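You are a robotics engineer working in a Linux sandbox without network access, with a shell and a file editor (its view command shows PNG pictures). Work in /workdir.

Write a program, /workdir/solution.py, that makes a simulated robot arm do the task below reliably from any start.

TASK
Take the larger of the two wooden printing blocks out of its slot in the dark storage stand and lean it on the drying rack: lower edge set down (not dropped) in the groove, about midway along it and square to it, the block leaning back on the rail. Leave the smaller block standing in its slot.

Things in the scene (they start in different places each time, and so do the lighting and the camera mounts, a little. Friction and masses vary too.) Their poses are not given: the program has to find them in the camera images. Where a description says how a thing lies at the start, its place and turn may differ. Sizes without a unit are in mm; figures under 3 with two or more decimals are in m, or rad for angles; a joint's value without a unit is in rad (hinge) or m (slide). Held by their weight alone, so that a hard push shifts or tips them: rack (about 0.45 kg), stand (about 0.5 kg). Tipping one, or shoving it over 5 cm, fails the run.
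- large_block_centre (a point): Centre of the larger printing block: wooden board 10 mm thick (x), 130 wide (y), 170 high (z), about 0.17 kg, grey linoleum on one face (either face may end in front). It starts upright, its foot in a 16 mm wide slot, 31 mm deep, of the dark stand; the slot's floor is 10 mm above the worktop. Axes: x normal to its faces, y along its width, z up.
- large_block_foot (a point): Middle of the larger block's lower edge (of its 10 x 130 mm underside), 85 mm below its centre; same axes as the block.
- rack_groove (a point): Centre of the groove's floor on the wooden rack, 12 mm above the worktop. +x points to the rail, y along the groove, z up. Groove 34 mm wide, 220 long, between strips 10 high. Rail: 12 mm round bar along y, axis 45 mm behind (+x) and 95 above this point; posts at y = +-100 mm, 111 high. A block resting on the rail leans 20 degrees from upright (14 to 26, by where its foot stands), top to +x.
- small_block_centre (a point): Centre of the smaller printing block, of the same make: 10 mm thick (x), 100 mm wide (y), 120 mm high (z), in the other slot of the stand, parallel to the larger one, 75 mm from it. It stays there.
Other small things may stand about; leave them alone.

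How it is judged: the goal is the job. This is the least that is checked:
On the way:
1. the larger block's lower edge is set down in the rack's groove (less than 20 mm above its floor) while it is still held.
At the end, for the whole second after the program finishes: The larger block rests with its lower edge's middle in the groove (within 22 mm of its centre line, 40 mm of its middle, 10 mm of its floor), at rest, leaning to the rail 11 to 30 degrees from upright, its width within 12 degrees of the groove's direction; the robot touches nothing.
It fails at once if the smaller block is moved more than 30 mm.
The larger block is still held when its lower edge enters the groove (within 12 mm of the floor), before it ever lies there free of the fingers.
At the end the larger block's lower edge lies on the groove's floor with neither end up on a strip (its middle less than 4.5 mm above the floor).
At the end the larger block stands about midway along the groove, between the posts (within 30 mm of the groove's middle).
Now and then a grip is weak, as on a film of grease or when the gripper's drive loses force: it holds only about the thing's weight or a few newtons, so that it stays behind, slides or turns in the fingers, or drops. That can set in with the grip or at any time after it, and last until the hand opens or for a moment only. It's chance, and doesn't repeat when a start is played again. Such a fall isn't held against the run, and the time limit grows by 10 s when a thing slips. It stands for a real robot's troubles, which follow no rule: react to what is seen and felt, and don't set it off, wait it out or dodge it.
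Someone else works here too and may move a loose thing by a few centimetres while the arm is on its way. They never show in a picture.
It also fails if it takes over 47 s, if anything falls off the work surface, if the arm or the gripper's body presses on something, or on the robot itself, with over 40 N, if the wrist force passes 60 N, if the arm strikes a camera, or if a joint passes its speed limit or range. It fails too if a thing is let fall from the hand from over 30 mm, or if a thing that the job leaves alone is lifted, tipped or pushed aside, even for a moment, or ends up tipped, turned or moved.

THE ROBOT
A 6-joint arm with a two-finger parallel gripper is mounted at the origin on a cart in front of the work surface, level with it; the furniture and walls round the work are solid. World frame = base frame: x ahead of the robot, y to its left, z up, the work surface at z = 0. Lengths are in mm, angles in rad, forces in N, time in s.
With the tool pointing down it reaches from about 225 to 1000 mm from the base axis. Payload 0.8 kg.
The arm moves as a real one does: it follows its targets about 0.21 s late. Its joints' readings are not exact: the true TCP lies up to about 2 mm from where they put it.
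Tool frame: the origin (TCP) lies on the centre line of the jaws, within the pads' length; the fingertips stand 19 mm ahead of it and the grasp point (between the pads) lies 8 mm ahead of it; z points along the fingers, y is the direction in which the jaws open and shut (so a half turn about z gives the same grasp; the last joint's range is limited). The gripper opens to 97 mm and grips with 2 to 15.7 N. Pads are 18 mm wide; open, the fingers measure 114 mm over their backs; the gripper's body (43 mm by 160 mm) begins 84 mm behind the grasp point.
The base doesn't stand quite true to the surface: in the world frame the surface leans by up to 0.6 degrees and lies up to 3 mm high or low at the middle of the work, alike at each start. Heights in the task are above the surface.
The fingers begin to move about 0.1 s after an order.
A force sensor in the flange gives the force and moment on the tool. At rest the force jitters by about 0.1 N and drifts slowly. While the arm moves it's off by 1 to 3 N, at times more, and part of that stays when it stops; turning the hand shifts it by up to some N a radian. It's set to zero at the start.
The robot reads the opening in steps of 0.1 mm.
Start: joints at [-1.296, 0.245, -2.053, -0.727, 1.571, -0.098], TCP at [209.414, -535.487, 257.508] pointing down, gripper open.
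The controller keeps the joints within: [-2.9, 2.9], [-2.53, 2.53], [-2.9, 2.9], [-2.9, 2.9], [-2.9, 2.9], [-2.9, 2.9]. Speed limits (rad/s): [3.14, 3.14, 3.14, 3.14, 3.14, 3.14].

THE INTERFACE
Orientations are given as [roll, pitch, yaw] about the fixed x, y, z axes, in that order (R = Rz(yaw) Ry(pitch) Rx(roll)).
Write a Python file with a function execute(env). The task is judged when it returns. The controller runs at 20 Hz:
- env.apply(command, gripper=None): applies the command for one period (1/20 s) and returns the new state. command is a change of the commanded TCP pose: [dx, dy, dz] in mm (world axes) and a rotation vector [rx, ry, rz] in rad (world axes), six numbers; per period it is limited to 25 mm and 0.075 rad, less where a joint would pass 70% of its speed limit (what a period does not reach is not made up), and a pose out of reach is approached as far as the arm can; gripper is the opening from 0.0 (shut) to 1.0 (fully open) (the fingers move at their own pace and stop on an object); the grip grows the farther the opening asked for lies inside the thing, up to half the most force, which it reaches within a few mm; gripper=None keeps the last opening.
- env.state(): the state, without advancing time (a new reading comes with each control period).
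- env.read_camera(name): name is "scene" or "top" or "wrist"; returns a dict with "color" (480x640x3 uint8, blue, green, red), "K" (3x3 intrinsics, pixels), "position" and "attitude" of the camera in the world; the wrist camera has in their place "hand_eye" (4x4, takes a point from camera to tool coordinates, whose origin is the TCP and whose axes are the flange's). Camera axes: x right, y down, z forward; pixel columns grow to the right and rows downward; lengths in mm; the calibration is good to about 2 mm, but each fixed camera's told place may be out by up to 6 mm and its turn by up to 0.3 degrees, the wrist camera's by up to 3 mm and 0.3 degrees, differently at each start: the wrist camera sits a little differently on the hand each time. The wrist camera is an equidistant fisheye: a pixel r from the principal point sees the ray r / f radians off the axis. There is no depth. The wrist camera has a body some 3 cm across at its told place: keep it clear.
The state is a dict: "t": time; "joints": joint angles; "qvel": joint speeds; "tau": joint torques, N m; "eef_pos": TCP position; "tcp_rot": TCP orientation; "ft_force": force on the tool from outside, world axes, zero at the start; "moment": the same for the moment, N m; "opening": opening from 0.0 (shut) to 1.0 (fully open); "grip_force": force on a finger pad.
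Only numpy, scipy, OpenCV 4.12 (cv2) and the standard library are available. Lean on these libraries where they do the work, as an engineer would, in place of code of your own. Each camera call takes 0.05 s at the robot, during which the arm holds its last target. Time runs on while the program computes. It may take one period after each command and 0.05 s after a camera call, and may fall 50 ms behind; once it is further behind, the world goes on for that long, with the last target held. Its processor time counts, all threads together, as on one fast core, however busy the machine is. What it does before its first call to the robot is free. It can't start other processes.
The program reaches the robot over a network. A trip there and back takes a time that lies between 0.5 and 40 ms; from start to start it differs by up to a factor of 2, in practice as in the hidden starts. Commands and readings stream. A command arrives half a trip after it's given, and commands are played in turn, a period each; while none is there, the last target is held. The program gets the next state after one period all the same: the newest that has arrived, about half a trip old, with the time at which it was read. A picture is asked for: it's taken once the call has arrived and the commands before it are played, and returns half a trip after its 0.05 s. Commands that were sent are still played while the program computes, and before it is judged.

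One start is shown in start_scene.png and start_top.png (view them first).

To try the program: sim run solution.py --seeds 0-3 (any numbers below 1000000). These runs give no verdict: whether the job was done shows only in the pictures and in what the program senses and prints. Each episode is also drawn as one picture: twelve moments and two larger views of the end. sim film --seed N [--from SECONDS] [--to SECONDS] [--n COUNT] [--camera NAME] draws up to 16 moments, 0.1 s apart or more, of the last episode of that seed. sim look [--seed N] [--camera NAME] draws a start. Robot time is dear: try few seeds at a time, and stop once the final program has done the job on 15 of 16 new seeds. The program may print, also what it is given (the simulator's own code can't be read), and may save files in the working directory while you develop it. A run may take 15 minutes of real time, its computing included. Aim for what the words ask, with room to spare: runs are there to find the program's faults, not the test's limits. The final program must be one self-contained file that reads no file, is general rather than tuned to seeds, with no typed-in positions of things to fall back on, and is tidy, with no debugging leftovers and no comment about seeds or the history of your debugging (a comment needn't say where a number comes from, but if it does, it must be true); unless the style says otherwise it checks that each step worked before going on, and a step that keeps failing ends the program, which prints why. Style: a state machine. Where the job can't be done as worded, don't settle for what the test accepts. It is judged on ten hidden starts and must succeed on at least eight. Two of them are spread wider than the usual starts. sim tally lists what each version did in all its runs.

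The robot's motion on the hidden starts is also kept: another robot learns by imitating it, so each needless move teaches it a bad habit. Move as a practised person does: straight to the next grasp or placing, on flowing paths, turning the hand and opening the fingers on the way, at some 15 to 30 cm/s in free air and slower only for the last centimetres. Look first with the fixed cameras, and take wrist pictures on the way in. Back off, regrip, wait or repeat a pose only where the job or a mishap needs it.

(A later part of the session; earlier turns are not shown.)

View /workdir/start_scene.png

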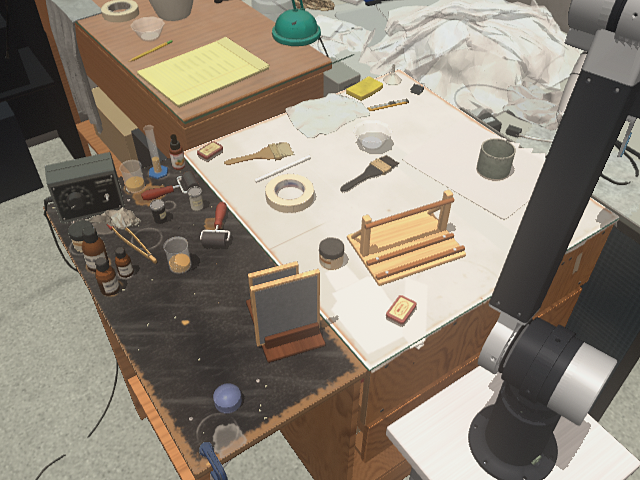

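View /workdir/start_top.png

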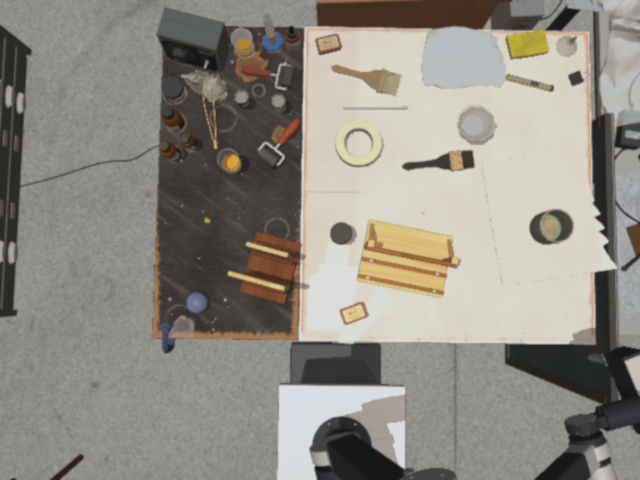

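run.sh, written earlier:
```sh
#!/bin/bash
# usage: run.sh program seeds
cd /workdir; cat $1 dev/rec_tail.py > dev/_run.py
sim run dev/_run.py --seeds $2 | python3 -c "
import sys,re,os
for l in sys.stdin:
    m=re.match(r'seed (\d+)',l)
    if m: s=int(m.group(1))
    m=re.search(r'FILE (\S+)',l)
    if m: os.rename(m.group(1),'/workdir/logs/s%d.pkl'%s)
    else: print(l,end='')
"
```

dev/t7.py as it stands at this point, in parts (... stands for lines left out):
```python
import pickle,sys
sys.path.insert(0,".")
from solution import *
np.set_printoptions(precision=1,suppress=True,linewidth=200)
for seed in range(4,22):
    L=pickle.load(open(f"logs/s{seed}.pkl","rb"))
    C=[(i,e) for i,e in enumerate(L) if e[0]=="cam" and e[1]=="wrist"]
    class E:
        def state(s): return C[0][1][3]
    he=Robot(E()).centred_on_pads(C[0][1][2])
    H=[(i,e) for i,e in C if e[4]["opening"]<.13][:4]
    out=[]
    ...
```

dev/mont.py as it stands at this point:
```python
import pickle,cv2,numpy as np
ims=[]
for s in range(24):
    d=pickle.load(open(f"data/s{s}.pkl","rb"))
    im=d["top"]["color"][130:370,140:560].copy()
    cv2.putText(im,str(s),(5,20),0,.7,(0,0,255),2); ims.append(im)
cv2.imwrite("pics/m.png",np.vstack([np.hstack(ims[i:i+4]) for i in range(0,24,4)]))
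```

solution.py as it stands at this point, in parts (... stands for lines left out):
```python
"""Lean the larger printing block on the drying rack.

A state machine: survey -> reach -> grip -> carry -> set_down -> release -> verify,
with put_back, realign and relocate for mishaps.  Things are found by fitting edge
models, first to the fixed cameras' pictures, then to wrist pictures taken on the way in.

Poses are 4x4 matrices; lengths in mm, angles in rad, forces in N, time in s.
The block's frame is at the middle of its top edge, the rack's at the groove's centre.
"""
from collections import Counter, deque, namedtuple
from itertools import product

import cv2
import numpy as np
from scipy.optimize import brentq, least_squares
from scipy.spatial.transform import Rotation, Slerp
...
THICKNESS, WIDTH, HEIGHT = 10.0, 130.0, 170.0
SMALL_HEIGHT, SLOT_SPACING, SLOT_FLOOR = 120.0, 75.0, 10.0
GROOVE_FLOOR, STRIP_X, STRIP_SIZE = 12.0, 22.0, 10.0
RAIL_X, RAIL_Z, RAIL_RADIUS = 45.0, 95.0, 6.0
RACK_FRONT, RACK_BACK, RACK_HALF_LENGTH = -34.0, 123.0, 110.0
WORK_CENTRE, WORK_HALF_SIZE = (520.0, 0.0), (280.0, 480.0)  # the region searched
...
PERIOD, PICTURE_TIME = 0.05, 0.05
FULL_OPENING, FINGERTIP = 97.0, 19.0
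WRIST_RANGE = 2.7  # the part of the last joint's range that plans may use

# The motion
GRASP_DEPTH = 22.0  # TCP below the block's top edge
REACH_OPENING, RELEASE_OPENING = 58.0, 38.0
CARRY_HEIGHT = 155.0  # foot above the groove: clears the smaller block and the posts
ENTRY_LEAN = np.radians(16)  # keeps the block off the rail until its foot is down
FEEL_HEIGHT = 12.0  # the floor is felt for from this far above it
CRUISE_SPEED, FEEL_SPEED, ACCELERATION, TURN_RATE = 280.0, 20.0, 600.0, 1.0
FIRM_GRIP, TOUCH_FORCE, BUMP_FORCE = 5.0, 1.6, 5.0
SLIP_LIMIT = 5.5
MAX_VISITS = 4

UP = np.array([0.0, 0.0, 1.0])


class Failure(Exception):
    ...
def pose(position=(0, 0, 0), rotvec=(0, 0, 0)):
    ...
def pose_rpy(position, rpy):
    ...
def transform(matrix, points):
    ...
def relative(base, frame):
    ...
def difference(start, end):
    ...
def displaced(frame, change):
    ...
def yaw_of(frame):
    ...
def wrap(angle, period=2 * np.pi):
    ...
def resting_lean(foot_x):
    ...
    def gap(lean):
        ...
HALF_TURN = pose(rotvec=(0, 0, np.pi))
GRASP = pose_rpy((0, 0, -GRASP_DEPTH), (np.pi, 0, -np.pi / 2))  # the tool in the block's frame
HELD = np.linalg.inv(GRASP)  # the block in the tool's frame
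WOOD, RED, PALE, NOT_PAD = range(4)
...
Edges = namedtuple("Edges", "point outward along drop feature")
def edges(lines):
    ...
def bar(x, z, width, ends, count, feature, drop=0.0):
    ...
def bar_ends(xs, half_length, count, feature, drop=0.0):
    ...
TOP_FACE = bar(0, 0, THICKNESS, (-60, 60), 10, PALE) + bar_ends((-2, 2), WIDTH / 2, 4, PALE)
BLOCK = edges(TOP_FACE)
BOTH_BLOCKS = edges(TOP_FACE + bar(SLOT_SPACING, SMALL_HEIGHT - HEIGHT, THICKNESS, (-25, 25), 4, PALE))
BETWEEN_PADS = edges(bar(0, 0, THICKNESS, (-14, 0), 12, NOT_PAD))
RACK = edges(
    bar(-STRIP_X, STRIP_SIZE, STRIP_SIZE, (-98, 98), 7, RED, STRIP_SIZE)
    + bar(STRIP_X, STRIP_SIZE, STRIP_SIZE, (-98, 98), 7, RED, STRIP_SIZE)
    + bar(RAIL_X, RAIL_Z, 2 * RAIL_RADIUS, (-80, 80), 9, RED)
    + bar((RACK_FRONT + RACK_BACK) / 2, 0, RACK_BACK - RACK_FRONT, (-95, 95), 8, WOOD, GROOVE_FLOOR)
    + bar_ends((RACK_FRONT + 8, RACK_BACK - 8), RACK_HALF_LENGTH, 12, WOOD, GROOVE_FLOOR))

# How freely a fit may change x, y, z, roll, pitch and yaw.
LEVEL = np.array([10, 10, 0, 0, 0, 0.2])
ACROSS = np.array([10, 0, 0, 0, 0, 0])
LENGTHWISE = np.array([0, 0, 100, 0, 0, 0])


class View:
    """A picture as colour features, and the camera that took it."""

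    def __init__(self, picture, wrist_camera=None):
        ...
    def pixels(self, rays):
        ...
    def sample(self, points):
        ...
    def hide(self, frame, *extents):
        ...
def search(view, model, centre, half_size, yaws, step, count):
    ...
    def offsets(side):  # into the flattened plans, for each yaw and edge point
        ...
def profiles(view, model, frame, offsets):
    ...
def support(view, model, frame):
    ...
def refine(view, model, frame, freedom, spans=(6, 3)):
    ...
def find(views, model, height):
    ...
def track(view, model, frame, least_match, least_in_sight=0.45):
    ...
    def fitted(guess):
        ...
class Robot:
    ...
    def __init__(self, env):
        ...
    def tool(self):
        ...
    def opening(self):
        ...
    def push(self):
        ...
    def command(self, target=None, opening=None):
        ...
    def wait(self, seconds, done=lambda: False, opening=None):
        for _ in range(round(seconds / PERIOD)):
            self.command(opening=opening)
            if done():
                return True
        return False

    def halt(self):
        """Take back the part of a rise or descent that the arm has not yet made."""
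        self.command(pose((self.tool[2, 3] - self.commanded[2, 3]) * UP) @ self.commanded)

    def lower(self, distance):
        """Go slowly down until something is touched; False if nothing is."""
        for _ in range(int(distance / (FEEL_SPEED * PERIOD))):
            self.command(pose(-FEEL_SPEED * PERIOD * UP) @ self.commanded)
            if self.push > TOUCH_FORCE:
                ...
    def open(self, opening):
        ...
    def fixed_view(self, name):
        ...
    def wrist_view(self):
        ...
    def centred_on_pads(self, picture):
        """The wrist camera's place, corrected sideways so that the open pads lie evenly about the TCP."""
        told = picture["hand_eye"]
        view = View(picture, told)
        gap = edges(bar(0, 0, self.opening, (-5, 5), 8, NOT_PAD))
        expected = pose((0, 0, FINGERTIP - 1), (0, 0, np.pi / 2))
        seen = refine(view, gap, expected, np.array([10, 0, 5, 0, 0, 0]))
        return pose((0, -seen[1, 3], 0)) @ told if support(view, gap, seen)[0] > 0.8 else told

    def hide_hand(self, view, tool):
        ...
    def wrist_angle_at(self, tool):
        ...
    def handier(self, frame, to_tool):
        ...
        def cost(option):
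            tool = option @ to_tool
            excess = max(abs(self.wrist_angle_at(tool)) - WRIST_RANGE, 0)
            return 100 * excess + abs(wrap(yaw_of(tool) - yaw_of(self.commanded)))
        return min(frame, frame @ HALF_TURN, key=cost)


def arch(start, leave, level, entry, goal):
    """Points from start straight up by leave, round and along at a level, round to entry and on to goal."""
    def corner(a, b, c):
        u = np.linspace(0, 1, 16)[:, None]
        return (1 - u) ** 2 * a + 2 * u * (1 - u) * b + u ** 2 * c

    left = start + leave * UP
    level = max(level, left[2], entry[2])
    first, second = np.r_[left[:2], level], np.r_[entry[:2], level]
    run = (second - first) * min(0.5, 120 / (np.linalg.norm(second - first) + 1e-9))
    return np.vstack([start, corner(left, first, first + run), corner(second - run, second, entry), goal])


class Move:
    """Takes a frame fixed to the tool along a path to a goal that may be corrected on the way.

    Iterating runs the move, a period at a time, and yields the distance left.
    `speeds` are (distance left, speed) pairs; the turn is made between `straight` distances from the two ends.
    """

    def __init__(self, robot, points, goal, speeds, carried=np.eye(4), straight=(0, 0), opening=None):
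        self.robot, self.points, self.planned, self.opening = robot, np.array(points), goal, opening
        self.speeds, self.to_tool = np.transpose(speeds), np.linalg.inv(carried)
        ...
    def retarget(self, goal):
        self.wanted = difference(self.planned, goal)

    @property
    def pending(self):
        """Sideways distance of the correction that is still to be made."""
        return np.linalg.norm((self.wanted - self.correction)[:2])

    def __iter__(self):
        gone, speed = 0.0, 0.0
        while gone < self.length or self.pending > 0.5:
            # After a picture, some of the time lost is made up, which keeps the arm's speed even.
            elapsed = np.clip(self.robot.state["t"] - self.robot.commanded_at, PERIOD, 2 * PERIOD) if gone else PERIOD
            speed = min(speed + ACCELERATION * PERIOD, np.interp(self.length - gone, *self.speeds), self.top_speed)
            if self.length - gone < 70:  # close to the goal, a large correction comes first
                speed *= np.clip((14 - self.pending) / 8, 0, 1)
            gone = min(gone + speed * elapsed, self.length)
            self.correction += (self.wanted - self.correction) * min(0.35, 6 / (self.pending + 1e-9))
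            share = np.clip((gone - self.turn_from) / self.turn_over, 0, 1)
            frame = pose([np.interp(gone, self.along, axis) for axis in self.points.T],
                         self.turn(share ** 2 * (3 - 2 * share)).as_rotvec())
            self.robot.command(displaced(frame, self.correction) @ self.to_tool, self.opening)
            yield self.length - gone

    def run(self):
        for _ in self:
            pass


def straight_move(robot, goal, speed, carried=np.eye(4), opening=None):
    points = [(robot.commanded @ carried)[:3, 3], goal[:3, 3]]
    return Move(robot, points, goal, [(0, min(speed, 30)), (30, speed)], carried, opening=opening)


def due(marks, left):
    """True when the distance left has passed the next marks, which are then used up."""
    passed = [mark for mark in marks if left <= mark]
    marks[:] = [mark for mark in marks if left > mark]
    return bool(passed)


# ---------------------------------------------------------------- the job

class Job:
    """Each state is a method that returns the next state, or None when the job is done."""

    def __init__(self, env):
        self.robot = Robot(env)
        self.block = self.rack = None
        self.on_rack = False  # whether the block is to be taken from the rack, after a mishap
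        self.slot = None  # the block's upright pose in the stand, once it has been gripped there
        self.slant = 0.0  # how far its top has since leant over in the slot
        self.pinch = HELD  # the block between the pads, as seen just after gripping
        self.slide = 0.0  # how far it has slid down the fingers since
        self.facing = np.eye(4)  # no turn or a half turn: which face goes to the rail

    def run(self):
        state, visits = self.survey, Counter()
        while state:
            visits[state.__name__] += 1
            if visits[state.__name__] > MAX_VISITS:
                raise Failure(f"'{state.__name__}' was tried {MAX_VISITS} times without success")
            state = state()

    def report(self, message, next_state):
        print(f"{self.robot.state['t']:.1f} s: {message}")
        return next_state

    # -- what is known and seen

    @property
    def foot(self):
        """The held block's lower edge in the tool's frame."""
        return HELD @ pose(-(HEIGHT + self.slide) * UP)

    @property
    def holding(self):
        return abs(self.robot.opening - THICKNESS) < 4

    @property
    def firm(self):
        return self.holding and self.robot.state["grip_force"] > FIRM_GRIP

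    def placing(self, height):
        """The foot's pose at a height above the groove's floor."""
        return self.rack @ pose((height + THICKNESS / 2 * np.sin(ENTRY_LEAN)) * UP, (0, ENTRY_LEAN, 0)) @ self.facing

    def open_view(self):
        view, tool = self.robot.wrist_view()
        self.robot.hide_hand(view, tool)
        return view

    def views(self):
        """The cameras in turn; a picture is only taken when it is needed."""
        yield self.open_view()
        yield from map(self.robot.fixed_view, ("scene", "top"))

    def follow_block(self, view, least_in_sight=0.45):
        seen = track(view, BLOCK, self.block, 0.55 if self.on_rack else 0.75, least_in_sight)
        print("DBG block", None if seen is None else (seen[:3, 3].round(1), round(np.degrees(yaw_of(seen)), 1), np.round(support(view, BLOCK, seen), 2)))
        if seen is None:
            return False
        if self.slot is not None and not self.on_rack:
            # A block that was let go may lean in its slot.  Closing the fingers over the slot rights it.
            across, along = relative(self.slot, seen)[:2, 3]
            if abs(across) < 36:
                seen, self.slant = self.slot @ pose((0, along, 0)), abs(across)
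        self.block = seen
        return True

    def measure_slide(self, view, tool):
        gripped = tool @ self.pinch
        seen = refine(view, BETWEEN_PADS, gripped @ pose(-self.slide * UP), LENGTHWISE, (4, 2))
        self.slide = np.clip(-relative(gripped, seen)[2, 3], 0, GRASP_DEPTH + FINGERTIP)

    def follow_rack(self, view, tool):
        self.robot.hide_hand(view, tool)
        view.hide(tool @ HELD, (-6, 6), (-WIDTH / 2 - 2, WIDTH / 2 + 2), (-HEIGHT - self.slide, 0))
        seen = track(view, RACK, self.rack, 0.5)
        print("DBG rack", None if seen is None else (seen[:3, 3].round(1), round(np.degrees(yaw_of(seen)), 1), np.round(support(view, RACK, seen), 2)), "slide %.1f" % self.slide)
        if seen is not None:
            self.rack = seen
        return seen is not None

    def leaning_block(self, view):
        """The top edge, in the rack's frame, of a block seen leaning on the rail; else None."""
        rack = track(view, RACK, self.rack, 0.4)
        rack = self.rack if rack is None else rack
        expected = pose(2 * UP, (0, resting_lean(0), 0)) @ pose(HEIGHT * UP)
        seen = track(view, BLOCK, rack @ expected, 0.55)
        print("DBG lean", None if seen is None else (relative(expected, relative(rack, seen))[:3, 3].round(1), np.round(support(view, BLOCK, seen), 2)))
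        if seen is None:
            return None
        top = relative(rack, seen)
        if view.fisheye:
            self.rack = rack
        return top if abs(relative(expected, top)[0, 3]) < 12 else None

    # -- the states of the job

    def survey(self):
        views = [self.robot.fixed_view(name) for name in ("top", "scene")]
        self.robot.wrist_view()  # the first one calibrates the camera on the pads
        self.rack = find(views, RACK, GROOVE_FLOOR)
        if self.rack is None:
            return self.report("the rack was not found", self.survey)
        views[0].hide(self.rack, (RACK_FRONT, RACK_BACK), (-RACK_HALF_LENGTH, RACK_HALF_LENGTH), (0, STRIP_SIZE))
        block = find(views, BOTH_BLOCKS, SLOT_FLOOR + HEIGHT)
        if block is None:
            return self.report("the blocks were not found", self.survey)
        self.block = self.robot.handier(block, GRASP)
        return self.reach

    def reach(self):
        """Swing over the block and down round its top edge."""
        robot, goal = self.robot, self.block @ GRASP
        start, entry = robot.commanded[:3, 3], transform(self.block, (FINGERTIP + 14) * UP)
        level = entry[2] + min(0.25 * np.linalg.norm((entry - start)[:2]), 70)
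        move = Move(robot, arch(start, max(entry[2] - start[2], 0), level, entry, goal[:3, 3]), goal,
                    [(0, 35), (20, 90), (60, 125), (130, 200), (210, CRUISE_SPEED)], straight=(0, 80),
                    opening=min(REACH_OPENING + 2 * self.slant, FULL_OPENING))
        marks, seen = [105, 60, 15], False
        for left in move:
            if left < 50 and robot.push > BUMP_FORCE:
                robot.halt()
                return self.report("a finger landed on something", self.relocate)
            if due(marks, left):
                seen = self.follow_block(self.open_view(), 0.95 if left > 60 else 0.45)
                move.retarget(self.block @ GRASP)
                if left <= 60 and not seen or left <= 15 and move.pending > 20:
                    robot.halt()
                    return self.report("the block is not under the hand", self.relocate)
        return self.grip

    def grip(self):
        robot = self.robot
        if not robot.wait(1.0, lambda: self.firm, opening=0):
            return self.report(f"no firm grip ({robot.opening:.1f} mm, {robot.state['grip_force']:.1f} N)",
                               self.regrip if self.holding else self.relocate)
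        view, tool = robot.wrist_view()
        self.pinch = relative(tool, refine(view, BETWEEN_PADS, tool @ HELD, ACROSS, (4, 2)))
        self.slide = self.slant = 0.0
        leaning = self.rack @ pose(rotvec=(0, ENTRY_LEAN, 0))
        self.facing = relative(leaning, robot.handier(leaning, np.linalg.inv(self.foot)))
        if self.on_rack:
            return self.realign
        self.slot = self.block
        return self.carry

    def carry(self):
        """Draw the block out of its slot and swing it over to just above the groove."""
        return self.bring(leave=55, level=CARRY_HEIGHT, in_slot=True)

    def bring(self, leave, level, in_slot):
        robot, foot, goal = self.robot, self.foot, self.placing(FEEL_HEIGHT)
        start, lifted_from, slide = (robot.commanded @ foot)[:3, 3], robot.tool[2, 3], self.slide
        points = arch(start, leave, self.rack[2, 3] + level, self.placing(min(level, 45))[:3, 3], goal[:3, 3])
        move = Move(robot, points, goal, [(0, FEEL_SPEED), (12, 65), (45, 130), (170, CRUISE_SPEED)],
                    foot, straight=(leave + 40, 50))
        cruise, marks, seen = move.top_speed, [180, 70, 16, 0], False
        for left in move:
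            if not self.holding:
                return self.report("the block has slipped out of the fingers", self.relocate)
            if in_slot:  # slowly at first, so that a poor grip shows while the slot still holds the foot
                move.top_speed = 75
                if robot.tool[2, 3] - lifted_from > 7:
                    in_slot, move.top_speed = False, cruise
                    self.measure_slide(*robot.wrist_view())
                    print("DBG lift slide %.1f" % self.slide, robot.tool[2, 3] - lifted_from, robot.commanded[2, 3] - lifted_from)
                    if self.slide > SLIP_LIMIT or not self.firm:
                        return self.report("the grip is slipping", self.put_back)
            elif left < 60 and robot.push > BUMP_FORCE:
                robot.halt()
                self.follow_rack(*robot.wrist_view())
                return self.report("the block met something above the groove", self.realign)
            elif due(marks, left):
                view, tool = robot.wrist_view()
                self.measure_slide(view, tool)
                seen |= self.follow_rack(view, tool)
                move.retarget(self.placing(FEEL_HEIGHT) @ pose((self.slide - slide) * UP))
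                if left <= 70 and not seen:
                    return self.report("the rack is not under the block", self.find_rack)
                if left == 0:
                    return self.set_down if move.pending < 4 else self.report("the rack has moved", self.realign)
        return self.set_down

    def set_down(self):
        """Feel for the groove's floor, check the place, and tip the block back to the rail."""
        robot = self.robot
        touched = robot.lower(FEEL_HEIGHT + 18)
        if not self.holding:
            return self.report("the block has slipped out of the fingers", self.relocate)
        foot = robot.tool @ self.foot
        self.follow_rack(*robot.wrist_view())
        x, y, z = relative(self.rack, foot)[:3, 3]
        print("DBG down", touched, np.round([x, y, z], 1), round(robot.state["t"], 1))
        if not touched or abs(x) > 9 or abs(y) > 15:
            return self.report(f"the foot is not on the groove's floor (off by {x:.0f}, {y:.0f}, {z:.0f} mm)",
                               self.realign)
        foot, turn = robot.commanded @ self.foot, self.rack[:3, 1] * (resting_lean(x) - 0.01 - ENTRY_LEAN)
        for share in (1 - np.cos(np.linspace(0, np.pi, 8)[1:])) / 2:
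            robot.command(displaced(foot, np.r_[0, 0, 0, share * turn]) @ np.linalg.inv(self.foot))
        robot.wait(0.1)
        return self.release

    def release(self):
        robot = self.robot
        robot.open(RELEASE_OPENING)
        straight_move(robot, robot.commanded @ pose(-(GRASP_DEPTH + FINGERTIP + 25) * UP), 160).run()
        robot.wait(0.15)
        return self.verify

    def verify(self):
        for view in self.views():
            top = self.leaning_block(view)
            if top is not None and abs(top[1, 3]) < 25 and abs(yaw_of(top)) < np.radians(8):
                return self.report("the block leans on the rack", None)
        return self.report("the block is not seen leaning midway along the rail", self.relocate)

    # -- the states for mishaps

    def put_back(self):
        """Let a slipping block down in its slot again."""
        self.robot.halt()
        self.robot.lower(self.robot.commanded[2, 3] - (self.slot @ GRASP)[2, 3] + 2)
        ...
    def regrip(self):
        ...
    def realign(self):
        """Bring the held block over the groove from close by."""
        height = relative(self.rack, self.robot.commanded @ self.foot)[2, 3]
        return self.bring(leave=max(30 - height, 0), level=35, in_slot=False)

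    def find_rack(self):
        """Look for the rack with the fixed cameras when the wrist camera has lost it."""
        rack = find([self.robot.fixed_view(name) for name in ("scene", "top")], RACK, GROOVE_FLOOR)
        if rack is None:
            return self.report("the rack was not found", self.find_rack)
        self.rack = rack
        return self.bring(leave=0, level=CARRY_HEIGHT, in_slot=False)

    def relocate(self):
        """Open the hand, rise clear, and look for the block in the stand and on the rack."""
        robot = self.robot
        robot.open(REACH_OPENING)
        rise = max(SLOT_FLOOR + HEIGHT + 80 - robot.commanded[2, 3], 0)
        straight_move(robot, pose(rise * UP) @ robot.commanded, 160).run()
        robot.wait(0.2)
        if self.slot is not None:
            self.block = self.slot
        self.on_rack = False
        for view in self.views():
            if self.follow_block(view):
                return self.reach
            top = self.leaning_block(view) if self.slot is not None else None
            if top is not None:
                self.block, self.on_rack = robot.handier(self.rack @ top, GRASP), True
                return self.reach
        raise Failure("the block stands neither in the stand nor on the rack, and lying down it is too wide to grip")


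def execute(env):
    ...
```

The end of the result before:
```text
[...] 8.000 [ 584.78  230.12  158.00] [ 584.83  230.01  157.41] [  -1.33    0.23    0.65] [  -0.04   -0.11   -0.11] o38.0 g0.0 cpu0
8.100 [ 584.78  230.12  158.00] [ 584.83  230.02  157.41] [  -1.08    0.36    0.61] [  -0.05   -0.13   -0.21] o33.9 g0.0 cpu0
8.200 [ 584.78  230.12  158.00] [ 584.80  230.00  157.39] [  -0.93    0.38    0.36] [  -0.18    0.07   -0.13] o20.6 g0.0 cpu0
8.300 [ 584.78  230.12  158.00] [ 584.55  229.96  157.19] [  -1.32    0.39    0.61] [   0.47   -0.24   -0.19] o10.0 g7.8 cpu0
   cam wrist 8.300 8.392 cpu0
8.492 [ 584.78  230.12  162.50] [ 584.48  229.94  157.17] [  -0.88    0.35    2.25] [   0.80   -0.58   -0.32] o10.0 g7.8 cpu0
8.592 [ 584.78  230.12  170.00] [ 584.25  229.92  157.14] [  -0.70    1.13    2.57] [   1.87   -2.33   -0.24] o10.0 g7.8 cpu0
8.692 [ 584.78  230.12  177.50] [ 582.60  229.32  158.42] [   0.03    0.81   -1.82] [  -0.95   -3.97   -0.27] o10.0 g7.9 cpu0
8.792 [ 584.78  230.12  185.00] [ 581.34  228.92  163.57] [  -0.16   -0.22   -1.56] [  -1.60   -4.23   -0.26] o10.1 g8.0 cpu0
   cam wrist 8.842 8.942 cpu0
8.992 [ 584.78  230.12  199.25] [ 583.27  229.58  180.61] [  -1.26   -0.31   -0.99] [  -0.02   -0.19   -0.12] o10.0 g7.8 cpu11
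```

```bash
cd /workdir; cat > dev/t8.py <<'E'
import pickle,sys,numpy as np
np.set_printoptions(precision=1,suppress=True,linewidth=200)
allp=[];allf=[]
for seed in range(10,22):
    L=[e for e in pickle.load(open(f"logs/s{seed}.pkl","rb")) if e[0]=="apply"]
    f=np.array([e[3]["ft_force"][2] for e in L]); p=np.array([f[i]-np.median(f[max(0,i-9):i+1]) for i in range(len(f))])
    idx=[i for i,e in enumerate(L) if abs(e[1][2]+1)<1e-6 and abs(e[1][0])<1e-6 and e[3]["t"]>7.5]
    fast=[i for i,e in enumerate(L) if e[1][2]<-1.01 and i<idx[0]]
    allp+=list(p[idx[:-3]]); print(seed,len(idx),"max free %.1f"%p[idx[:-3]].max(),p[idx[-1]-3:idx[-1]+4],"fast max %.1f"%p[fast].max())
print(np.std(allp))
E
python3 dev/t8.py
cat > dev/t9.py <<'E'
import pickle,sys
sys.path.insert(0,".")
from solution import *
for s in range(24):
    p=pickle.load(open(f"data/s{s}.pkl","rb"))["wrist"]; view=View(p,p["hand_eye"])
    gap = edges(bar(0, 0, 97, (-5, 5), 8, NOT_PAD)); seen = refine(view, gap, pose((0, 0, FINGERTIP - 1), (0, 0, np.pi / 2)), np.array([10, 0, 5, 0, 0, 0]))
    print(s,seen[:3,3].round(1),"%.2f"%support(view,gap,seen)[0],end=" | ")
E
python3 dev/t9.py
```

```text
10 17 max free 0.8 [ 0.8  1.1  0.8  5.3  7.9 10.   9.9] fast max 2.2
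11 16 max free 0.8 [0.8 0.3 0.6 2.2 6.9 9.8 9.8] fast max 2.3
12 21 max free 0.5 [ 0.1  0.4  1.5  7.2  9.  12.1 11.8] fast max 2.9
13 20 max free 0.5 [ 0.  -0.4 -0.2  3.   7.6 10.   9.9] fast max 1.4
14 22 max free 0.7 [-0.2  0.9  1.2  2.7  2.7  2.3  1.9] fast max 2.3
15 17 max free 0.6 [-0.5 -0.6 -0.1  3.3  7.4 10.   9.6] fast max 1.4
16 21 max free 0.6 [-0.   0.  -0.   5.2  8.  10.8 12.2] fast max 1.1
17 15 max free 0.8 [-0.2 -0.5 -0.2  4.6  7.2  8.8  9. ] fast max 1.6
18 20 max free 0.7 [-0.  -0.5 -0.4  4.8  8.1 10.3 11.5] fast max 1.8
19 21 max free 0.7 [ 0.2  0.3 -0.4  5.2  7.4 10.2 10.3] fast max 1.9
20 20 max free 0.4 [-0.4 -0.5 -0.   4.9  7.8 11.7 11.6] fast max 1.9
21 16 max free 0.8 [-0.9 -0.4 -1.   5.   8.1 11.8  4.9] fast max 1.6
0.34552238611245445
0 [ 0.   1.  16.3] 0.96 | 1 [-0.  -1.8 16.2] 0.85 | 2 [ 0.   0.8 17.2] 0.89 | 3 [ 0.   0.3 15.7] 1.00 | 4 [ 0.   0.2 19.2] 1.00 | 5 [ 0.   1.  18.2] 1.00 | 6 [ 0.   1.1 14.9] 1.00 | 7 [-0.  -0.7 16. ] 1.00 | 8 [-0.  -0.7 16.3] 1.00 | 9 [ 0.   1.5 16.3] 0.83 | 10 [-0.  -1.8 18.5] 0.95 | 11 [ 0.   1.2 18.3] 0.88 | 12 [-0.  -0.1 15.2] 1.00 | 13 [ 0.   1.8 15.7] 1.00 | 14 [ 0.   0.9 16.5] 0.78 | 15 [-0.  -2.5 15.2] 0.99 | 16 [-0.  -0.3 15.1] 0.85 | 17 [-0.  -0.2 15. ] 1.00 | 18 [ 0.   0.7 14.7] 0.94 | 19 [-0.  -1.5 16.4] 0.78 | 20 [ 0.   0.5 16.2] 1.00 | 21 [ 0.   0.5 16.2] 1.00 | 22 [ 0.   0.6 17.9] 1.00 | 23 [ 0.   0.5 14.7] 1.00 |
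```

```bash
cd /workdir; python3 - <<'E'
import re
s=open("solution.py").read()
s=re.sub(r'.*print\("DBG.*\n','',s)
def rep(a,b):
    global s
    assert s.count(a)==1,a
    s=s.replace(a,b)
def between(a,b,new):
    global s
    i=s.index(a); j=s.index(b,i)
    s=s[:i]+new+s[j:]
rep('''A state machine: survey -> reach -> grip -> carry -> set_down -> release -> verify,
with put_back, realign and relocate for mishaps.  Things are found by fitting edge
models, first to the fixed cameras' pictures, then to wrist pictures taken on the way in.
''','''A state machine: survey -> reach -> grip -> lift -> carry -> set_down -> release -> verify,
with put_back, regrip, realign, find_rack and relocate for mishaps.  Things are found by fitting
edge models, first to the fixed cameras' pictures, then to wrist pictures taken on the way in.
''')
rep("support(view, gap, seen)[0] > 0.8","support(view, gap, seen)[0] > 0.6")
rep("SLIP_LIMIT = 5.5","SLIP_LIMIT = 4.0")
rep("CRUISE_SPEED, FEEL_SPEED, ACCELERATION, TURN_RATE = 280.0, 20.0, 600.0, 1.0","CRUISE_SPEED, SLOT_SPEED, FEEL_SPEED = 280.0, 75.0, 20.0\nACCELERATION, TURN_RATE = 600.0, 1.0")
rep("5.0, 1.6, 5.0","5.0, 1.6, 6.0")
rep("ACROSS = np.array([10, 0, 0, 0, 0, 0])\nLENGTHWISE = np.array([0, 0, 100, 0, 0, 0])","ACROSS = np.array([10, 0, 0, 0, 0, 0])\nUPWARD = np.array([0, 0, 100, 0, 0, 0])")
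rep("np.array([10, 0, 5, 0, 0, 0])","ACROSS + UPWARD / 20")
rep("LENGTHWISE, (4, 2))","UPWARD, (4, 2))")
rep("tool @ HELD, ACROSS, (4, 2))","tool @ HELD, ACROSS + UPWARD, (4, 2))")
rep("    def __iter__(self):\n        gone, speed = 0.0, 0.0","    def steps(self, speed=0.0):\n        \"\"\"Run the move from a starting speed, a period at a time; yields the distance left.\"\"\"\n        gone = 0.0")
rep("    Iterating runs the move, a period at a time, and yields the distance left.\n","")
rep("for _ in self:","for _ in self.steps():")
rep("        for left in move:\n            if left < 50","        for left in move.steps():\n            if left < 50")
between("        self.slot = self.block\n        return self.carry","    def release(",'''        self.slot = self.block
        return self.lift

    def lift(self):
        """Start the block out of its slot, and check that it follows while the slot still holds its foot."""
        robot = self.robot
        start = robot.tool[2, 3]
        for _ in straight_move(robot, pose(SLOT_CLEAR * UP) @ robot.commanded, SLOT_SPEED).steps():
            if not self.firm or robot.tool[2, 3] - start > 7:
                break
        self.measure_slide(*robot.wrist_view())
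        if not self.firm or self.slide > SLIP_LIMIT:
            return self.report("the grip is slipping", self.put_back)
        return self.carry

    def carry(self):
        """Draw the block clear of its slot and swing it over to just above the groove."""
        lifted = self.robot.commanded[2, 3] - (self.slot @ GRASP)[2, 3]
        return self.bring(max(SLOT_CLEAR - lifted, 0), CARRY_HEIGHT, SLOT_SPEED)

    def bring(self, rise, level, speed=0.0):
        """Take the held block straight up, across at a level above the groove, and down to it."""
        robot, foot, goal, slide = self.robot, self.foot, self.placing(FEEL_HEIGHT), self.slide
        points = arch((robot.commanded @ foot)[:3, 3], rise, self.rack[2, 3] + level,
                      self.placing(min(level, 45))[:3, 3], goal[:3, 3])
        move = Move(robot, points, goal, [(0, FEEL_SPEED), (12, 65), (45, 130), (170, CRUISE_SPEED)],
                    foot, straight=(rise + 40, 50))
        marks, seen = [180, 70, 16, 0], False
        for left in move.steps(speed):
            if not self.holding:
                robot.halt()
                return self.report("the block has slipped out of the fingers", self.relocate)
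            if left < 60 and robot.push > BUMP_FORCE:
                robot.halt()
                self.follow_rack(*robot.wrist_view())
                return self.report("the block met something above the groove", self.realign)
            if due(marks, left):
                view, tool = robot.wrist_view()
                self.measure_slide(view, tool)
                seen |= self.follow_rack(view, tool)
                move.retarget(self.placing(FEEL_HEIGHT) @ pose((self.slide - slide) * UP))
                if left <= 16 and not seen:
                    robot.halt()
                    return self.report("the rack is not under the block", self.find_rack)
                if left == 0 and move.pending > 5:
                    return self.report("the rack has been moved", self.realign)
                if left == 0:
                    break
        return self.set_down

    def set_down(self):
        """Feel for the groove's floor, check the place, and tip the block back to the rail."""
        robot = self.robot
        touched = robot.lower(FEEL_HEIGHT + 15)  # a weak grip may slide down the standing block unfelt
        if not self.holding:
            return self.report("the block has slipped out of the fingers", self.relocate)
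        foot = robot.tool @ self.foot
        self.follow_rack(*robot.wrist_view())
        x, y, z = relative(self.rack, foot)[:3, 3]
        if abs(x) > 9 or abs(y) > 15:
            return self.report(f"the foot is off the groove's centre by ({x:.0f}, {y:.0f}) mm", self.realign)
        if not touched:
            self.slide += z
        foot, turn = robot.commanded @ self.foot, self.rack[:3, 1] * (resting_lean(x) - 0.01 - ENTRY_LEAN)
        for share in (1 - np.cos(np.linspace(0, np.pi, 8)[1:])) / 2:
            robot.command(displaced(foot, np.r_[0, 0, 0, share * turn]) @ np.linalg.inv(self.foot))
        robot.wait(0.1)
        return self.release

''')
rep("CARRY_HEIGHT =","SLOT_CLEAR = 55.0  # the straight lift out of the slot\nCARRY_HEIGHT =")
rep("self.bring(leave=max(30 - height, 0), level=35, in_slot=False)","self.bring(max(30 - height, 0), 35)")
rep('''        """Look for the rack with the fixed cameras when the wrist camera has lost it."""
''','''        """Rise, and look for the rack with the fixed cameras when the wrist camera has lost it."""
        rise = max(CARRY_HEIGHT - relative(self.rack, self.robot.commanded @ self.foot)[2, 3], 0)
        straight_move(self.robot, pose(rise * UP) @ self.robot.commanded, 160).run()
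''')
rep("self.bring(leave=0, level=CARRY_HEIGHT, in_slot=False)","self.bring(0, CARRY_HEIGHT)")
rep("def arch(start, leave, level, entry, goal):","def arch(start, rise, level, entry, goal):")
rep("straight up by leave,","straight up by rise,")
rep("    left = start + leave * UP\n    level = max(level, left[2], entry[2])\n    first, second = np.r_[left[:2], level]","    risen = start + rise * UP\n    level = max(level, risen[2], entry[2])\n    first, second = np.r_[risen[:2], level]")
rep("corner(left, first","corner(risen, first")
rep('''def straight_move(robot, goal, speed, carried=np.eye(4), opening=None):
    points = [(robot.commanded @ carried)[:3, 3], goal[:3, 3]]
    return Move(robot, points, goal, [(0, min(speed, 30)), (30, speed)], carried, opening=opening)''','''def straight_move(robot, goal, speed):
    return Move(robot, [robot.commanded[:3, 3], goal[:3, 3]], goal, [(0, 30), (25, speed)])''')
open("solution.py","w").write(s)
E
cat > dev/dbg.py <<'E'

# ---- development tracing and fault injection ----
FAULT = "@FAULT@"
_track = track
def track(view, model, frame, *a):
    r = _track(view, model, frame, *a)
    if VERBOSE: print("   trk", "rack " if model is RACK else "block", "w" if view.fisheye else "f", None if r is None else "%s %.1f %s" % (r[:3, 3].round(1), np.degrees(yaw_of(r)), np.round(support(view, model, r), 2)), "slide %.1f" % _J[0].slide)
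    return r
VERBOSE = FAULT != ""
_J = []
def _wrap(name):
    f = getattr(Job, name)
    def g(self):
        _J[:] = [self]; self.cur = name
        if VERBOSE: print("  >", name, "%.2f" % self.robot.state["t"])
        r = f(self)
        if name == "lift": print("   lift slide %.1f" % self.slide)
        if name == "set_down": print("   down", relative(self.rack, self.robot.tool @ self.foot)[:3, 3].round(1), "slide %.1f" % self.slide)
        return r
    g.__name__ = name
    setattr(Job, name, g)
for _n in "survey reach grip lift carry set_down release verify put_back regrip realign find_rack relocate".split(): _wrap(_n)
class _Fault:
    def __init__(s, env): s.env, s.n, s.done, s.first = env, 0, False, True; s.kind, *s.a = FAULT.split(":"); s.a = list(map(float, s.a))
    def shift(s, st):
        if s.kind == "stand" and not s.done and not s.first:
            st = dict(st, eef_pos=st["eef_pos"] + (s.a[1], s.a[2], 0))
        if s.kind == "rack" and not s.done and _J and _J[0].cur == "carry":
            st = dict(st, eef_pos=st["eef_pos"] + (s.a[1], s.a[2], 0))
        s.first = False
        return st
    def state(s): return s.shift(s.env.state())
    def read_camera(s, n):
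        p = s.env.read_camera(n)
        if s.kind == "stand" and not s.done and n != "wrist": p = dict(p, position=p["position"] + (s.a[1], s.a[2], 0))
        return p
    def apply(s, c, g=None):
        j = _J[0]; z = s.env.state()["eef_pos"][2]
        if s.kind in ("up", "down") and not s.done and j.cur in ("lift", "carry", "set_down"):
            if (s.kind == "up" and z > 158 + s.a[0]) or (s.kind == "down" and c[2] < -.5 and z < 156 + s.a[0]): s.done, s.n = True, int(s.a[1])
        if s.n:
            s.n -= 1
            if g is None: g = 14 / 97 if s.n else 0.0
            else: s.n = 0
        if s.kind == "stand" and z < 158 + s.a[0]: s.done = True
        if s.kind == "rack" and j.cur == "carry" and c[2] < -.5 and z < 156 + s.a[0]: s.done = True
        return s.shift(s.env.apply(c, g))
_ex = execute
def execute(env): _ex(_Fault(env) if ":" in FAULT else env)
E
cat > dev/try.sh <<'E'
#!/bin/bash
cd /workdir; (cat solution.py; sed "s/@FAULT@/$2/" dev/dbg.py) > dev/_dbg.py; dev/run.sh dev/_dbg.py $1 | grep -v "printed:" | sed 's/peaks (.*limit)://'
E
chmod +x dev/try.sh; dev/try.sh 22 up:1:14; dev/try.sh 23 down:60:8; dev/try.sh 0 stand:95:25:-20; dev/try.sh 1 rack:22:-18:15
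```

```text
seed 22: ran (13.06 s, 0.19 s of it while the program computed)
   {'wrist_N': 9.79, 'joint_speed': 0.25}
      > survey 0.00
      > reach 0.23
       trk block w None slide 0.0
       trk block w [ 456.8 -126.4  180. ] 15.8 [1. 1.] slide 0.0
       trk block w [ 456.3 -123.9  180. ] 15.9 [0.86 0.86] slide 0.0
      > grip 3.46
      > lift 4.04
    4.3 s: the grip is slipping
       lift slide 0.0
      > put_back 4.28
      > regrip 4.42
       trk block w [ 455.7 -123.2  180. ] 15.9 [0.68 0.71] slide 0.0
      > grip 4.90
      > lift 5.38
       lift slide 0.0
      > carry 5.87
       trk rack  w [542.5 280.9  12. ] 9.4 [0.93 0.98] slide 0.0
       trk rack  w [543.3 281.8  12. ] 9.5 [0.63 0.85] slide 0.0
       trk rack  w [543.  281.9  12. ] 9.2 [0.53 0.69] slide 0.0
       trk rack  w [542.9 281.9  12. ] 9.0 [0.55 0.66] slide 0.0
      > set_down 8.93
       trk rack  w [543.  280.9  12. ] 8.9 [0.45 0.53] slide 0.0
       down [-1.9  1.1 -2.1] slide 0.0
      > release 10.57
      > verify 11.67
       trk rack  w [543.9 282.   12. ] 9.4 [0.76 0.97] slide 0.0
       trk block w [605.5 288.3 172.4] 9.0 [0.68 1.  ] slide 0.0
    11.8 s: the block leans on the rack
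seed 22 drawn, picture: /workdir/pics/film_53_22.png
1 run
seed 23: ran (17.35 s, 0.38 s of it while the program computed)
   {'wrist_N': 4.66, 'joint_speed': 0.25}; upsets: ['rack was moved 27 mm at 2.6 s']
      > survey 0.00
      > reach 0.24
       trk block w [660.3 199.1 180. ] -0.9 [0.98 1.  ] slide 0.0
       trk block w [660.1 198.9 180. ] -0.7 [1. 1.] slide 0.0
       trk block w [660.3 199.1 180. ] -0.8 [1. 1.] slide 0.0
      > grip 4.83
      > lift 5.47
       lift slide 0.0
      > carry 6.06
       trk rack  w [536.6 -90.9  12. ] -8.7 [0.62 0.86] slide 0.0
       trk rack  w [537.6 -91.1  12. ] -8.7 [0.57 0.84] slide 0.0
       trk rack  w [537.5 -91.1  12. ] -8.8 [0.55 0.7 ] slide 0.1
       trk rack  w [537.9 -90.5  12. ] -9.4 [0.49 0.62] slide 17.0
    8.8 s: the rack has been moved
      > realign 8.84
    8.9 s: the block has slipped out of the fingers
      > relocate 8.94
       trk block w None slide 17.0
       trk rack  w [538.3 -91.2  12. ] -8.8 [0.58 0.9 ] slide 17.0
       trk block w [596.1 -92.4 174.1] -7.9 [0.63 0.71] slide 17.0
      > reach 10.43
       trk block w None slide 17.0
       trk block w [597.1 -94.1 173.6] -8.9 [0.95 1.  ] slide 17.0
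       trk block w [596.4 -93.7 173.9] -9.4 [0.81 1.  ] slide 17.0
      > grip 11.78
      > realign 12.38
       trk rack  w [539.7 -91.4  12. ] -9.0 [0.34 0.56] slide 0.0
       trk rack  w [536.3 -91.   12. ] -8.9 [0.48 0.63] slide 0.0
       trk rack  w [538.  -90.9  12. ] -9.1 [0.51 0.66] slide 0.0
      > set_down 13.44
       trk rack  w [538.3 -90.2  12. ] -9.7 [0.49 0.59] slide 0.0
       down [-5.  -1.9  3.3] slide 0.0
      > release 14.78
      > verify 15.88
       trk rack  w [537.6 -91.   12. ] -8.8 [0.73 0.94] slide 0.0
       trk block w [ 594.3 -100.5  174. ] -8.8 [0.93 1.  ] slide 0.0
    16.0 s: the block leans on the rack
seed 23 drawn, picture: /workdir/pics/film_54_23.png
1 run
seed 0: ran (14.72 s, 0.39 s of it while the program computed)
   {'wrist_N': 54.08, 'joint_speed': 0.33}
      > survey 0.00
      > reach 0.23
       trk block w [496.1 187.5 180. ] -14.4 [1. 1.] slide 0.0
       trk block w [495.  184.8 180. ] -14.3 [0.87 1.  ] slide 0.0
    4.4 s: a finger landed on something
      > relocate 4.42
       trk block w [466.5 206.3 180. ] -14.2 [0.86 1.  ] slide 0.0
      > reach 5.39
       trk block w [469.1 206.  180. ] -14.2 [0.86 1.  ] slide 0.0
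       trk block w [473.3 204.1 180. ] -13.8 [0.97 1.  ] slide 0.0
       trk block w [473.  205.2 180. ] -13.5 [0.96 1.  ] slide 0.0
      > grip 6.79
      > lift 7.37
       lift slide 0.0
      > carry 7.90
       trk rack  w [ 434.3 -162.5   12. ] 6.2 [0.54 0.81] slide 0.0
       trk rack  w [ 434.7 -160.9   12. ] 6.0 [0.52 0.71] slide 0.0
       trk rack  w [ 434.7 -160.2   12. ] 5.5 [0.51 0.67] slide 0.0
       trk rack  w [ 434.  -160.3   12. ] 5.6 [0.49 0.66] slide 0.0
      > set_down 10.88
       trk rack  w [ 434.2 -160.1   12. ] 5.4 [0.41 0.53] slide 0.0
       down [-1.3 -1.8  4.8] slide 0.0
      > release 12.16
      > verify 13.26
       trk rack  w [ 435.1 -160.8   12. ] 6.2 [0.74 0.93] slide 0.0
       trk block w None slide 0.0
       trk rack  f [ 426.7 -163.3   12. ] 6.1 [0.49 1.  ] slide 0.0
       trk block f [ 480.7 -155.2  175. ] 5.1 [0.69 1.  ] slide 0.0
    13.4 s: the block leans on the rack
seed 0 drawn, picture: /workdir/pics/film_55_0.png
1 run
seed 1: ran (13.92 s, 0.41 s of it while the program computed)
   {'wrist_N': 11.84, 'joint_speed': 0.27}
      > survey 0.00
      > reach 0.22
       trk block w None slide 0.0
       trk block w [ 528.  -247.5  180. ] 23.5 [0.95 1.  ] slide 0.0
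       trk block w [ 527.3 -247.4  180. ] 23.2 [0.94 1.  ] slide 0.0
      > grip 3.41
      > lift 3.98
       lift slide 0.0
      > carry 4.56
       trk rack  w [431.3 241.1  12. ] -3.5 [0.38 0.58] slide 0.0
       trk rack  w [430.3 241.2  12. ] -2.6 [0.53 0.79] slide 0.0
       trk rack  w [430.7 240.5  12. ] -3.0 [0.48 0.78] slide 0.0
       trk rack  w [430.4 240.5  12. ] -3.1 [0.47 0.78] slide 0.0
      > set_down 7.89
       trk rack  w [447.7 225.4  12. ] -2.9 [0.48 0.77] slide 0.0
    8.6 s: the foot is off the groove's centre by (-17, 14) mm
       down [-15.6  14.4   6. ] slide 0.0
      > realign 8.62
       trk rack  w [447.7 225.3  12. ] -3.0 [0.47 0.76] slide 0.6
       trk rack  w [447.6 225.3  12. ] -3.0 [0.49 0.77] slide 0.7
       trk rack  w [447.3 224.8  12. ] -2.9 [0.46 0.74] slide 0.0
       trk rack  w [448.4 225.   12. ] -3.2 [0.48 0.63] slide 0.0
      > set_down 9.74
       trk rack  w [448.1 224.7  12. ] -3.2 [0.46 0.59] slide 0.0
       down [-1.8 -1.5 -1.9] slide 0.0
      > release 11.38
      > verify 12.47
       trk rack  w [448.  225.7  12. ] -2.6 [0.76 0.95] slide 0.0
       trk block w [503.9 222.  174.5] -2.8 [0.84 1.  ] slide 0.0
    12.6 s: the block leans on the rack
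seed 1 drawn, picture: /workdir/pics/film_56_1.png
1 run
```

```bash
cd /workdir; python3 - <<'E'
s=open("solution.py").read()
def rep(a,b):
    global s
    assert s.count(a)==1,a
    s=s.replace(a,b)
def between(a,b,new):
    global s
    i=s.index(a); j=s.index(b,i)
    s=s[:i]+new+s[j:]
rep('''    def halt(self):
        """Take back the part of a rise or descent that the arm has not yet made."""
        self.command(pose((self.tool[2, 3] - self.commanded[2, 3]) * UP) @ self.commanded)
''','''    def halt(self, back_off=0.0):
        """Take back the part of a rise or descent that the arm has not yet made, and back off upward."""
        target = pose((self.tool[2, 3] + back_off - self.commanded[2, 3]) * UP) @ self.commanded
        while abs(target[2, 3] - self.commanded[2, 3]) > 0.1:
            self.command(target)
''')
rep("[(0, 35), (20, 90), (60, 125), (130, 200), (210, CRUISE_SPEED)]","[(0, 35), (20, 75), (50, 95), (130, 200), (210, CRUISE_SPEED)]")
between("        marks, seen = [105, 60, 15], False","    def grip(",'''        marks = [85, 44, 15]
        for left in move.steps():
            if left < 50 and robot.push > BUMP_FORCE:
                robot.halt(back_off=15)
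                return self.report("a finger landed on something", self.relocate)
            if due(marks, left):
                above = left > 44  # from here a fit needs both ends of the block in sight
                seen = self.follow_block(self.open_view(), 0.95 if above else 0.45)
                move.retarget(self.block @ GRASP)
                if not above and (not seen or move.pending > 16):
                    robot.halt()
                    return self.report("the block is not under the hand", self.reach if seen else self.relocate)
        return self.grip

''')
rep('''                robot.halt()
                self.follow_rack(*robot.wrist_view())''','''                robot.halt(back_off=10)
                self.follow_rack(*robot.wrist_view())''')
between("    def verify(","    # -- the states for mishaps",'''    def verify(self):
        if any(well_placed(self.leaning_block(view)) for view in self.views()):
            return self.report("the block leans on the rack", None)
        return self.report("the block is not seen leaning midway along the rail", self.relocate)

''')
rep('''            if top is not None:
                self.block, self.on_rack''','''            if self.was_set_down and well_placed(top):
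                return self.report("the block leans on the rack", None)
            if top is not None:
                self.block, self.on_rack''')
rep("        self.slide = self.slant = 0.0\n","        self.slide, self.slant, self.was_set_down = 0.0, 0.0, False\n")
rep("        robot.wait(0.1)\n        return self.release","        robot.wait(0.1)\n        self.was_set_down = True\n        return self.release")
rep("        self.facing = np.eye(4)  # no turn or a half turn: which face goes to the rail\n","        self.facing = np.eye(4)  # no turn or a half turn: which face goes to the rail\n        self.was_set_down = False  # a block that fell into the groove is taken up and set down again\n")
rep("class Job:",'''def well_placed(top):
    """Whether a leaning block's top edge, in the rack's frame, is midway along the groove and square to it."""
    return top is not None and abs(top[1, 3]) < 25 and abs(yaw_of(top)) < np.radians(8)


class Job:''')
open("solution.py","w").write(s)
E
sed -i 's/^VERBOSE = FAULT != ""/VERBOSE = FAULT != ""\nif FAULT.startswith("w"): WRIST_RANGE = float(FAULT[1:])/' dev/dbg.py
dev/try.sh 0 stand:85:25:-20; dev/try.sh 2 stand:58:25:-20; dev/try.sh 10 w1.9; dev/try.sh 15 w2.0
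```

View /workdir/pics/film_54_23.png

```text
seed 0: ran (13.3 s, 0.2 s of it while the program computed)
   {'wrist_N': 13.03, 'joint_speed': 0.33}
      > survey 0.00
      > reach 0.23
       trk block w [495.1 184.7 180. ] -14.4 [0.91 1.  ] slide 0.0
       trk block w [469.7 205.3 180. ] -14.2 [0.75 0.89] slide 0.0
    4.0 s: the block is not under the hand
      > reach 4.05
       trk block w None slide 0.0
       trk block w [469.7 205.5 180. ] -14.2 [0.82 1.  ] slide 0.0
       trk block w [470.3 206.1 180. ] -13.3 [0.7  0.86] slide 0.0
      > grip 5.29
      > lift 5.88
       lift slide 0.0
      > carry 6.40
       trk rack  w [ 434.3 -162.5   12. ] 6.2 [0.57 0.85] slide 0.0
       trk rack  w [ 434.2 -161.1   12. ] 5.9 [0.54 0.74] slide 0.0
       trk rack  w [ 434.8 -160.2   12. ] 5.4 [0.51 0.67] slide 0.0
       trk rack  w [ 434.  -160.3   12. ] 5.7 [0.5  0.66] slide 0.0
      > set_down 9.38
       trk rack  w [ 434.2 -160.    12. ] 5.3 [0.43 0.55] slide 0.0
       down [-1.5 -2.1  4.7] slide 0.0
      > release 10.65
      > verify 11.75
       trk rack  w [ 434.8 -160.9   12. ] 6.3 [0.77 0.94] slide 0.0
       trk block w None slide 0.0
       trk rack  f [ 428.2 -162.4   12. ] 5.5 [0.49 1.  ] slide 0.0
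       trk block f [ 480.3 -155.5  173.7] 4.1 [0.7 1. ] slide 0.0
    11.9 s: the block leans on the rack
seed 0 drawn, picture: /workdir/pics/film_57_0.png
1 run
seed 2: ran (18.4 s, 0.26 s of it while the program computed)
   {'wrist_N': 44.97, 'joint_speed': 0.31}
      > survey 0.00
      > reach 0.23
       trk block w [574.5 122.5 180. ] -17.0 [1. 1.] slide 0.0
       trk block w [574.1 122.4 180. ] -17.3 [0.86 0.89] slide 0.0
    4.4 s: a finger landed on something
      > relocate 4.39
       trk block w [530.  148.1 180. ] -17.2 [0.75 0.75] slide 0.0
      > reach 5.28
       trk block w [529.2 148.5 180. ] -17.3 [0.98 1.  ] slide 0.0
       trk block w [529.1 148.1 180. ] -17.0 [0.98 1.  ] slide 0.0
       trk block w [529.3 148.6 180. ] -17.0 [0.8  0.86] slide 0.0
      > grip 6.82
    7.8 s: no firm grip (14.3 mm, 7.6 N)
      > relocate 7.82
       trk block w [527.2 149.5 180. ] -17.0 [1. 1.] slide 0.0
      > reach 9.35
       trk block w [527.8 149.3 180. ] -17.0 [1. 1.] slide 0.0
       trk block w [527. 149. 180.] -17.1 [0.96 1.  ] slide 0.0
       trk block w [527.1 148.9 180. ] -17.0 [0.81 0.86] slide 0.0
      > grip 10.69
    11.7 s: no firm grip (14.9 mm, 7.5 N)
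      > relocate 11.69
       trk block w [519.3 151.5 180. ] -17.1 [1. 1.] slide 0.0
      > reach 13.22
       trk block w [519.3 151.4 180. ] -17.2 [1. 1.] slide 0.0
       trk block w [519.  151.1 180. ] -17.1 [0.76 1.  ] slide 0.0
       trk block w [519.  151.2 180. ] -17.1 [0.79 0.86] slide 0.0
      > grip 14.57
    15.6 s: no firm grip (16.1 mm, 7.2 N)
      > relocate 15.57
       trk block w [515.7 152.6 180. ] -17.2 [1. 1.] slide 0.0
    Stopped: 'reach' was tried 4 times without success
seed 2 drawn, picture: /workdir/pics/film_58_2.png
1 run
seed 10: ran (13.75 s, 0.28 s of it while the program computed)
   {'wrist_N': 10.62, 'joint_speed': 0.36}
      > survey 0.00
      > reach 0.24
       trk block w [488.7 171.3 180. ] 168.8 [1. 1.] slide 0.0
       trk block w [488.8 171.9 180. ] 168.9 [1. 1.] slide 0.0
       trk block w [488.7 171.4 180. ] 168.9 [0.86 0.86] slide 0.0
      > grip 4.79
      > lift 5.42
       lift slide 0.0
      > carry 5.96
       trk rack  w [ 461.9 -255.9   12. ] 8.7 [0.7  0.78] slide 0.0
       trk rack  w [ 463.8 -255.6   12. ] 9.2 [0.57 0.81] slide 0.0
       trk rack  w [ 463.8 -255.5   12. ] 9.0 [0.52 0.67] slide 0.0
       trk rack  w [ 464.1 -255.3   12. ] 8.7 [0.49 0.63] slide 0.0
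      > set_down 10.01
       trk rack  w [ 464.1 -254.9   12. ] 8.6 [0.44 0.57] slide 0.0
       down [-4.4 -2.1  5.4] slide 0.0
      > release 11.25
      > verify 12.35
       trk rack  w [ 464.9 -254.8   12. ] 9.2 [0.67 0.94] slide 0.0
       trk block w [ 525.5 -245.4  172.6] 9.6 [0.58 1.  ] slide 0.0
    12.4 s: the block leans on the rack
seed 10 drawn, picture: /workdir/pics/film_59_10.png
1 run
seed 15: ran (12.78 s, 0.33 s of it while the program computed)
   {'wrist_N': 12.6, 'joint_speed': 0.25}
      > survey 0.00
      > reach 0.24
       trk block w [446.1 230.8 180. ] 167.7 [1. 1.] slide 0.0
       trk block w [445.3 228.1 180. ] 167.5 [0.99 1.  ] slide 0.0
       trk block w [445.1 227.7 180. ] 167.5 [0.86 0.86] slide 0.0
      > grip 4.87
      > lift 5.51
       lift slide 0.0
      > carry 6.04
       trk rack  w None slide 0.0
       trk rack  w [ 431.6 -130.2   12. ] -4.5 [0.45 0.49] slide 0.0
       trk rack  w [ 432.2 -129.5   12. ] -4.4 [0.45 0.58] slide 0.0
       trk rack  w [ 431.5 -128.9   12. ] -4.8 [0.46 0.56] slide 0.0
      > set_down 8.94
       trk rack  w [ 431.2 -128.6   12. ] -4.9 [0.51 0.59] slide 0.0
       down [-0.9 -2.1  4.6] slide 0.0
      > release 10.22
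      > verify 11.32
       trk rack  w [ 432.3 -129.4   12. ] -4.6 [0.64 0.93] slide 0.0
       trk block w [ 493.  -137.2  172.7] -4.8 [0.68 1.  ] slide 0.0
    11.4 s: the block leans on the rack
seed 15 drawn, picture: /workdir/pics/film_60_15.png
1 run
```

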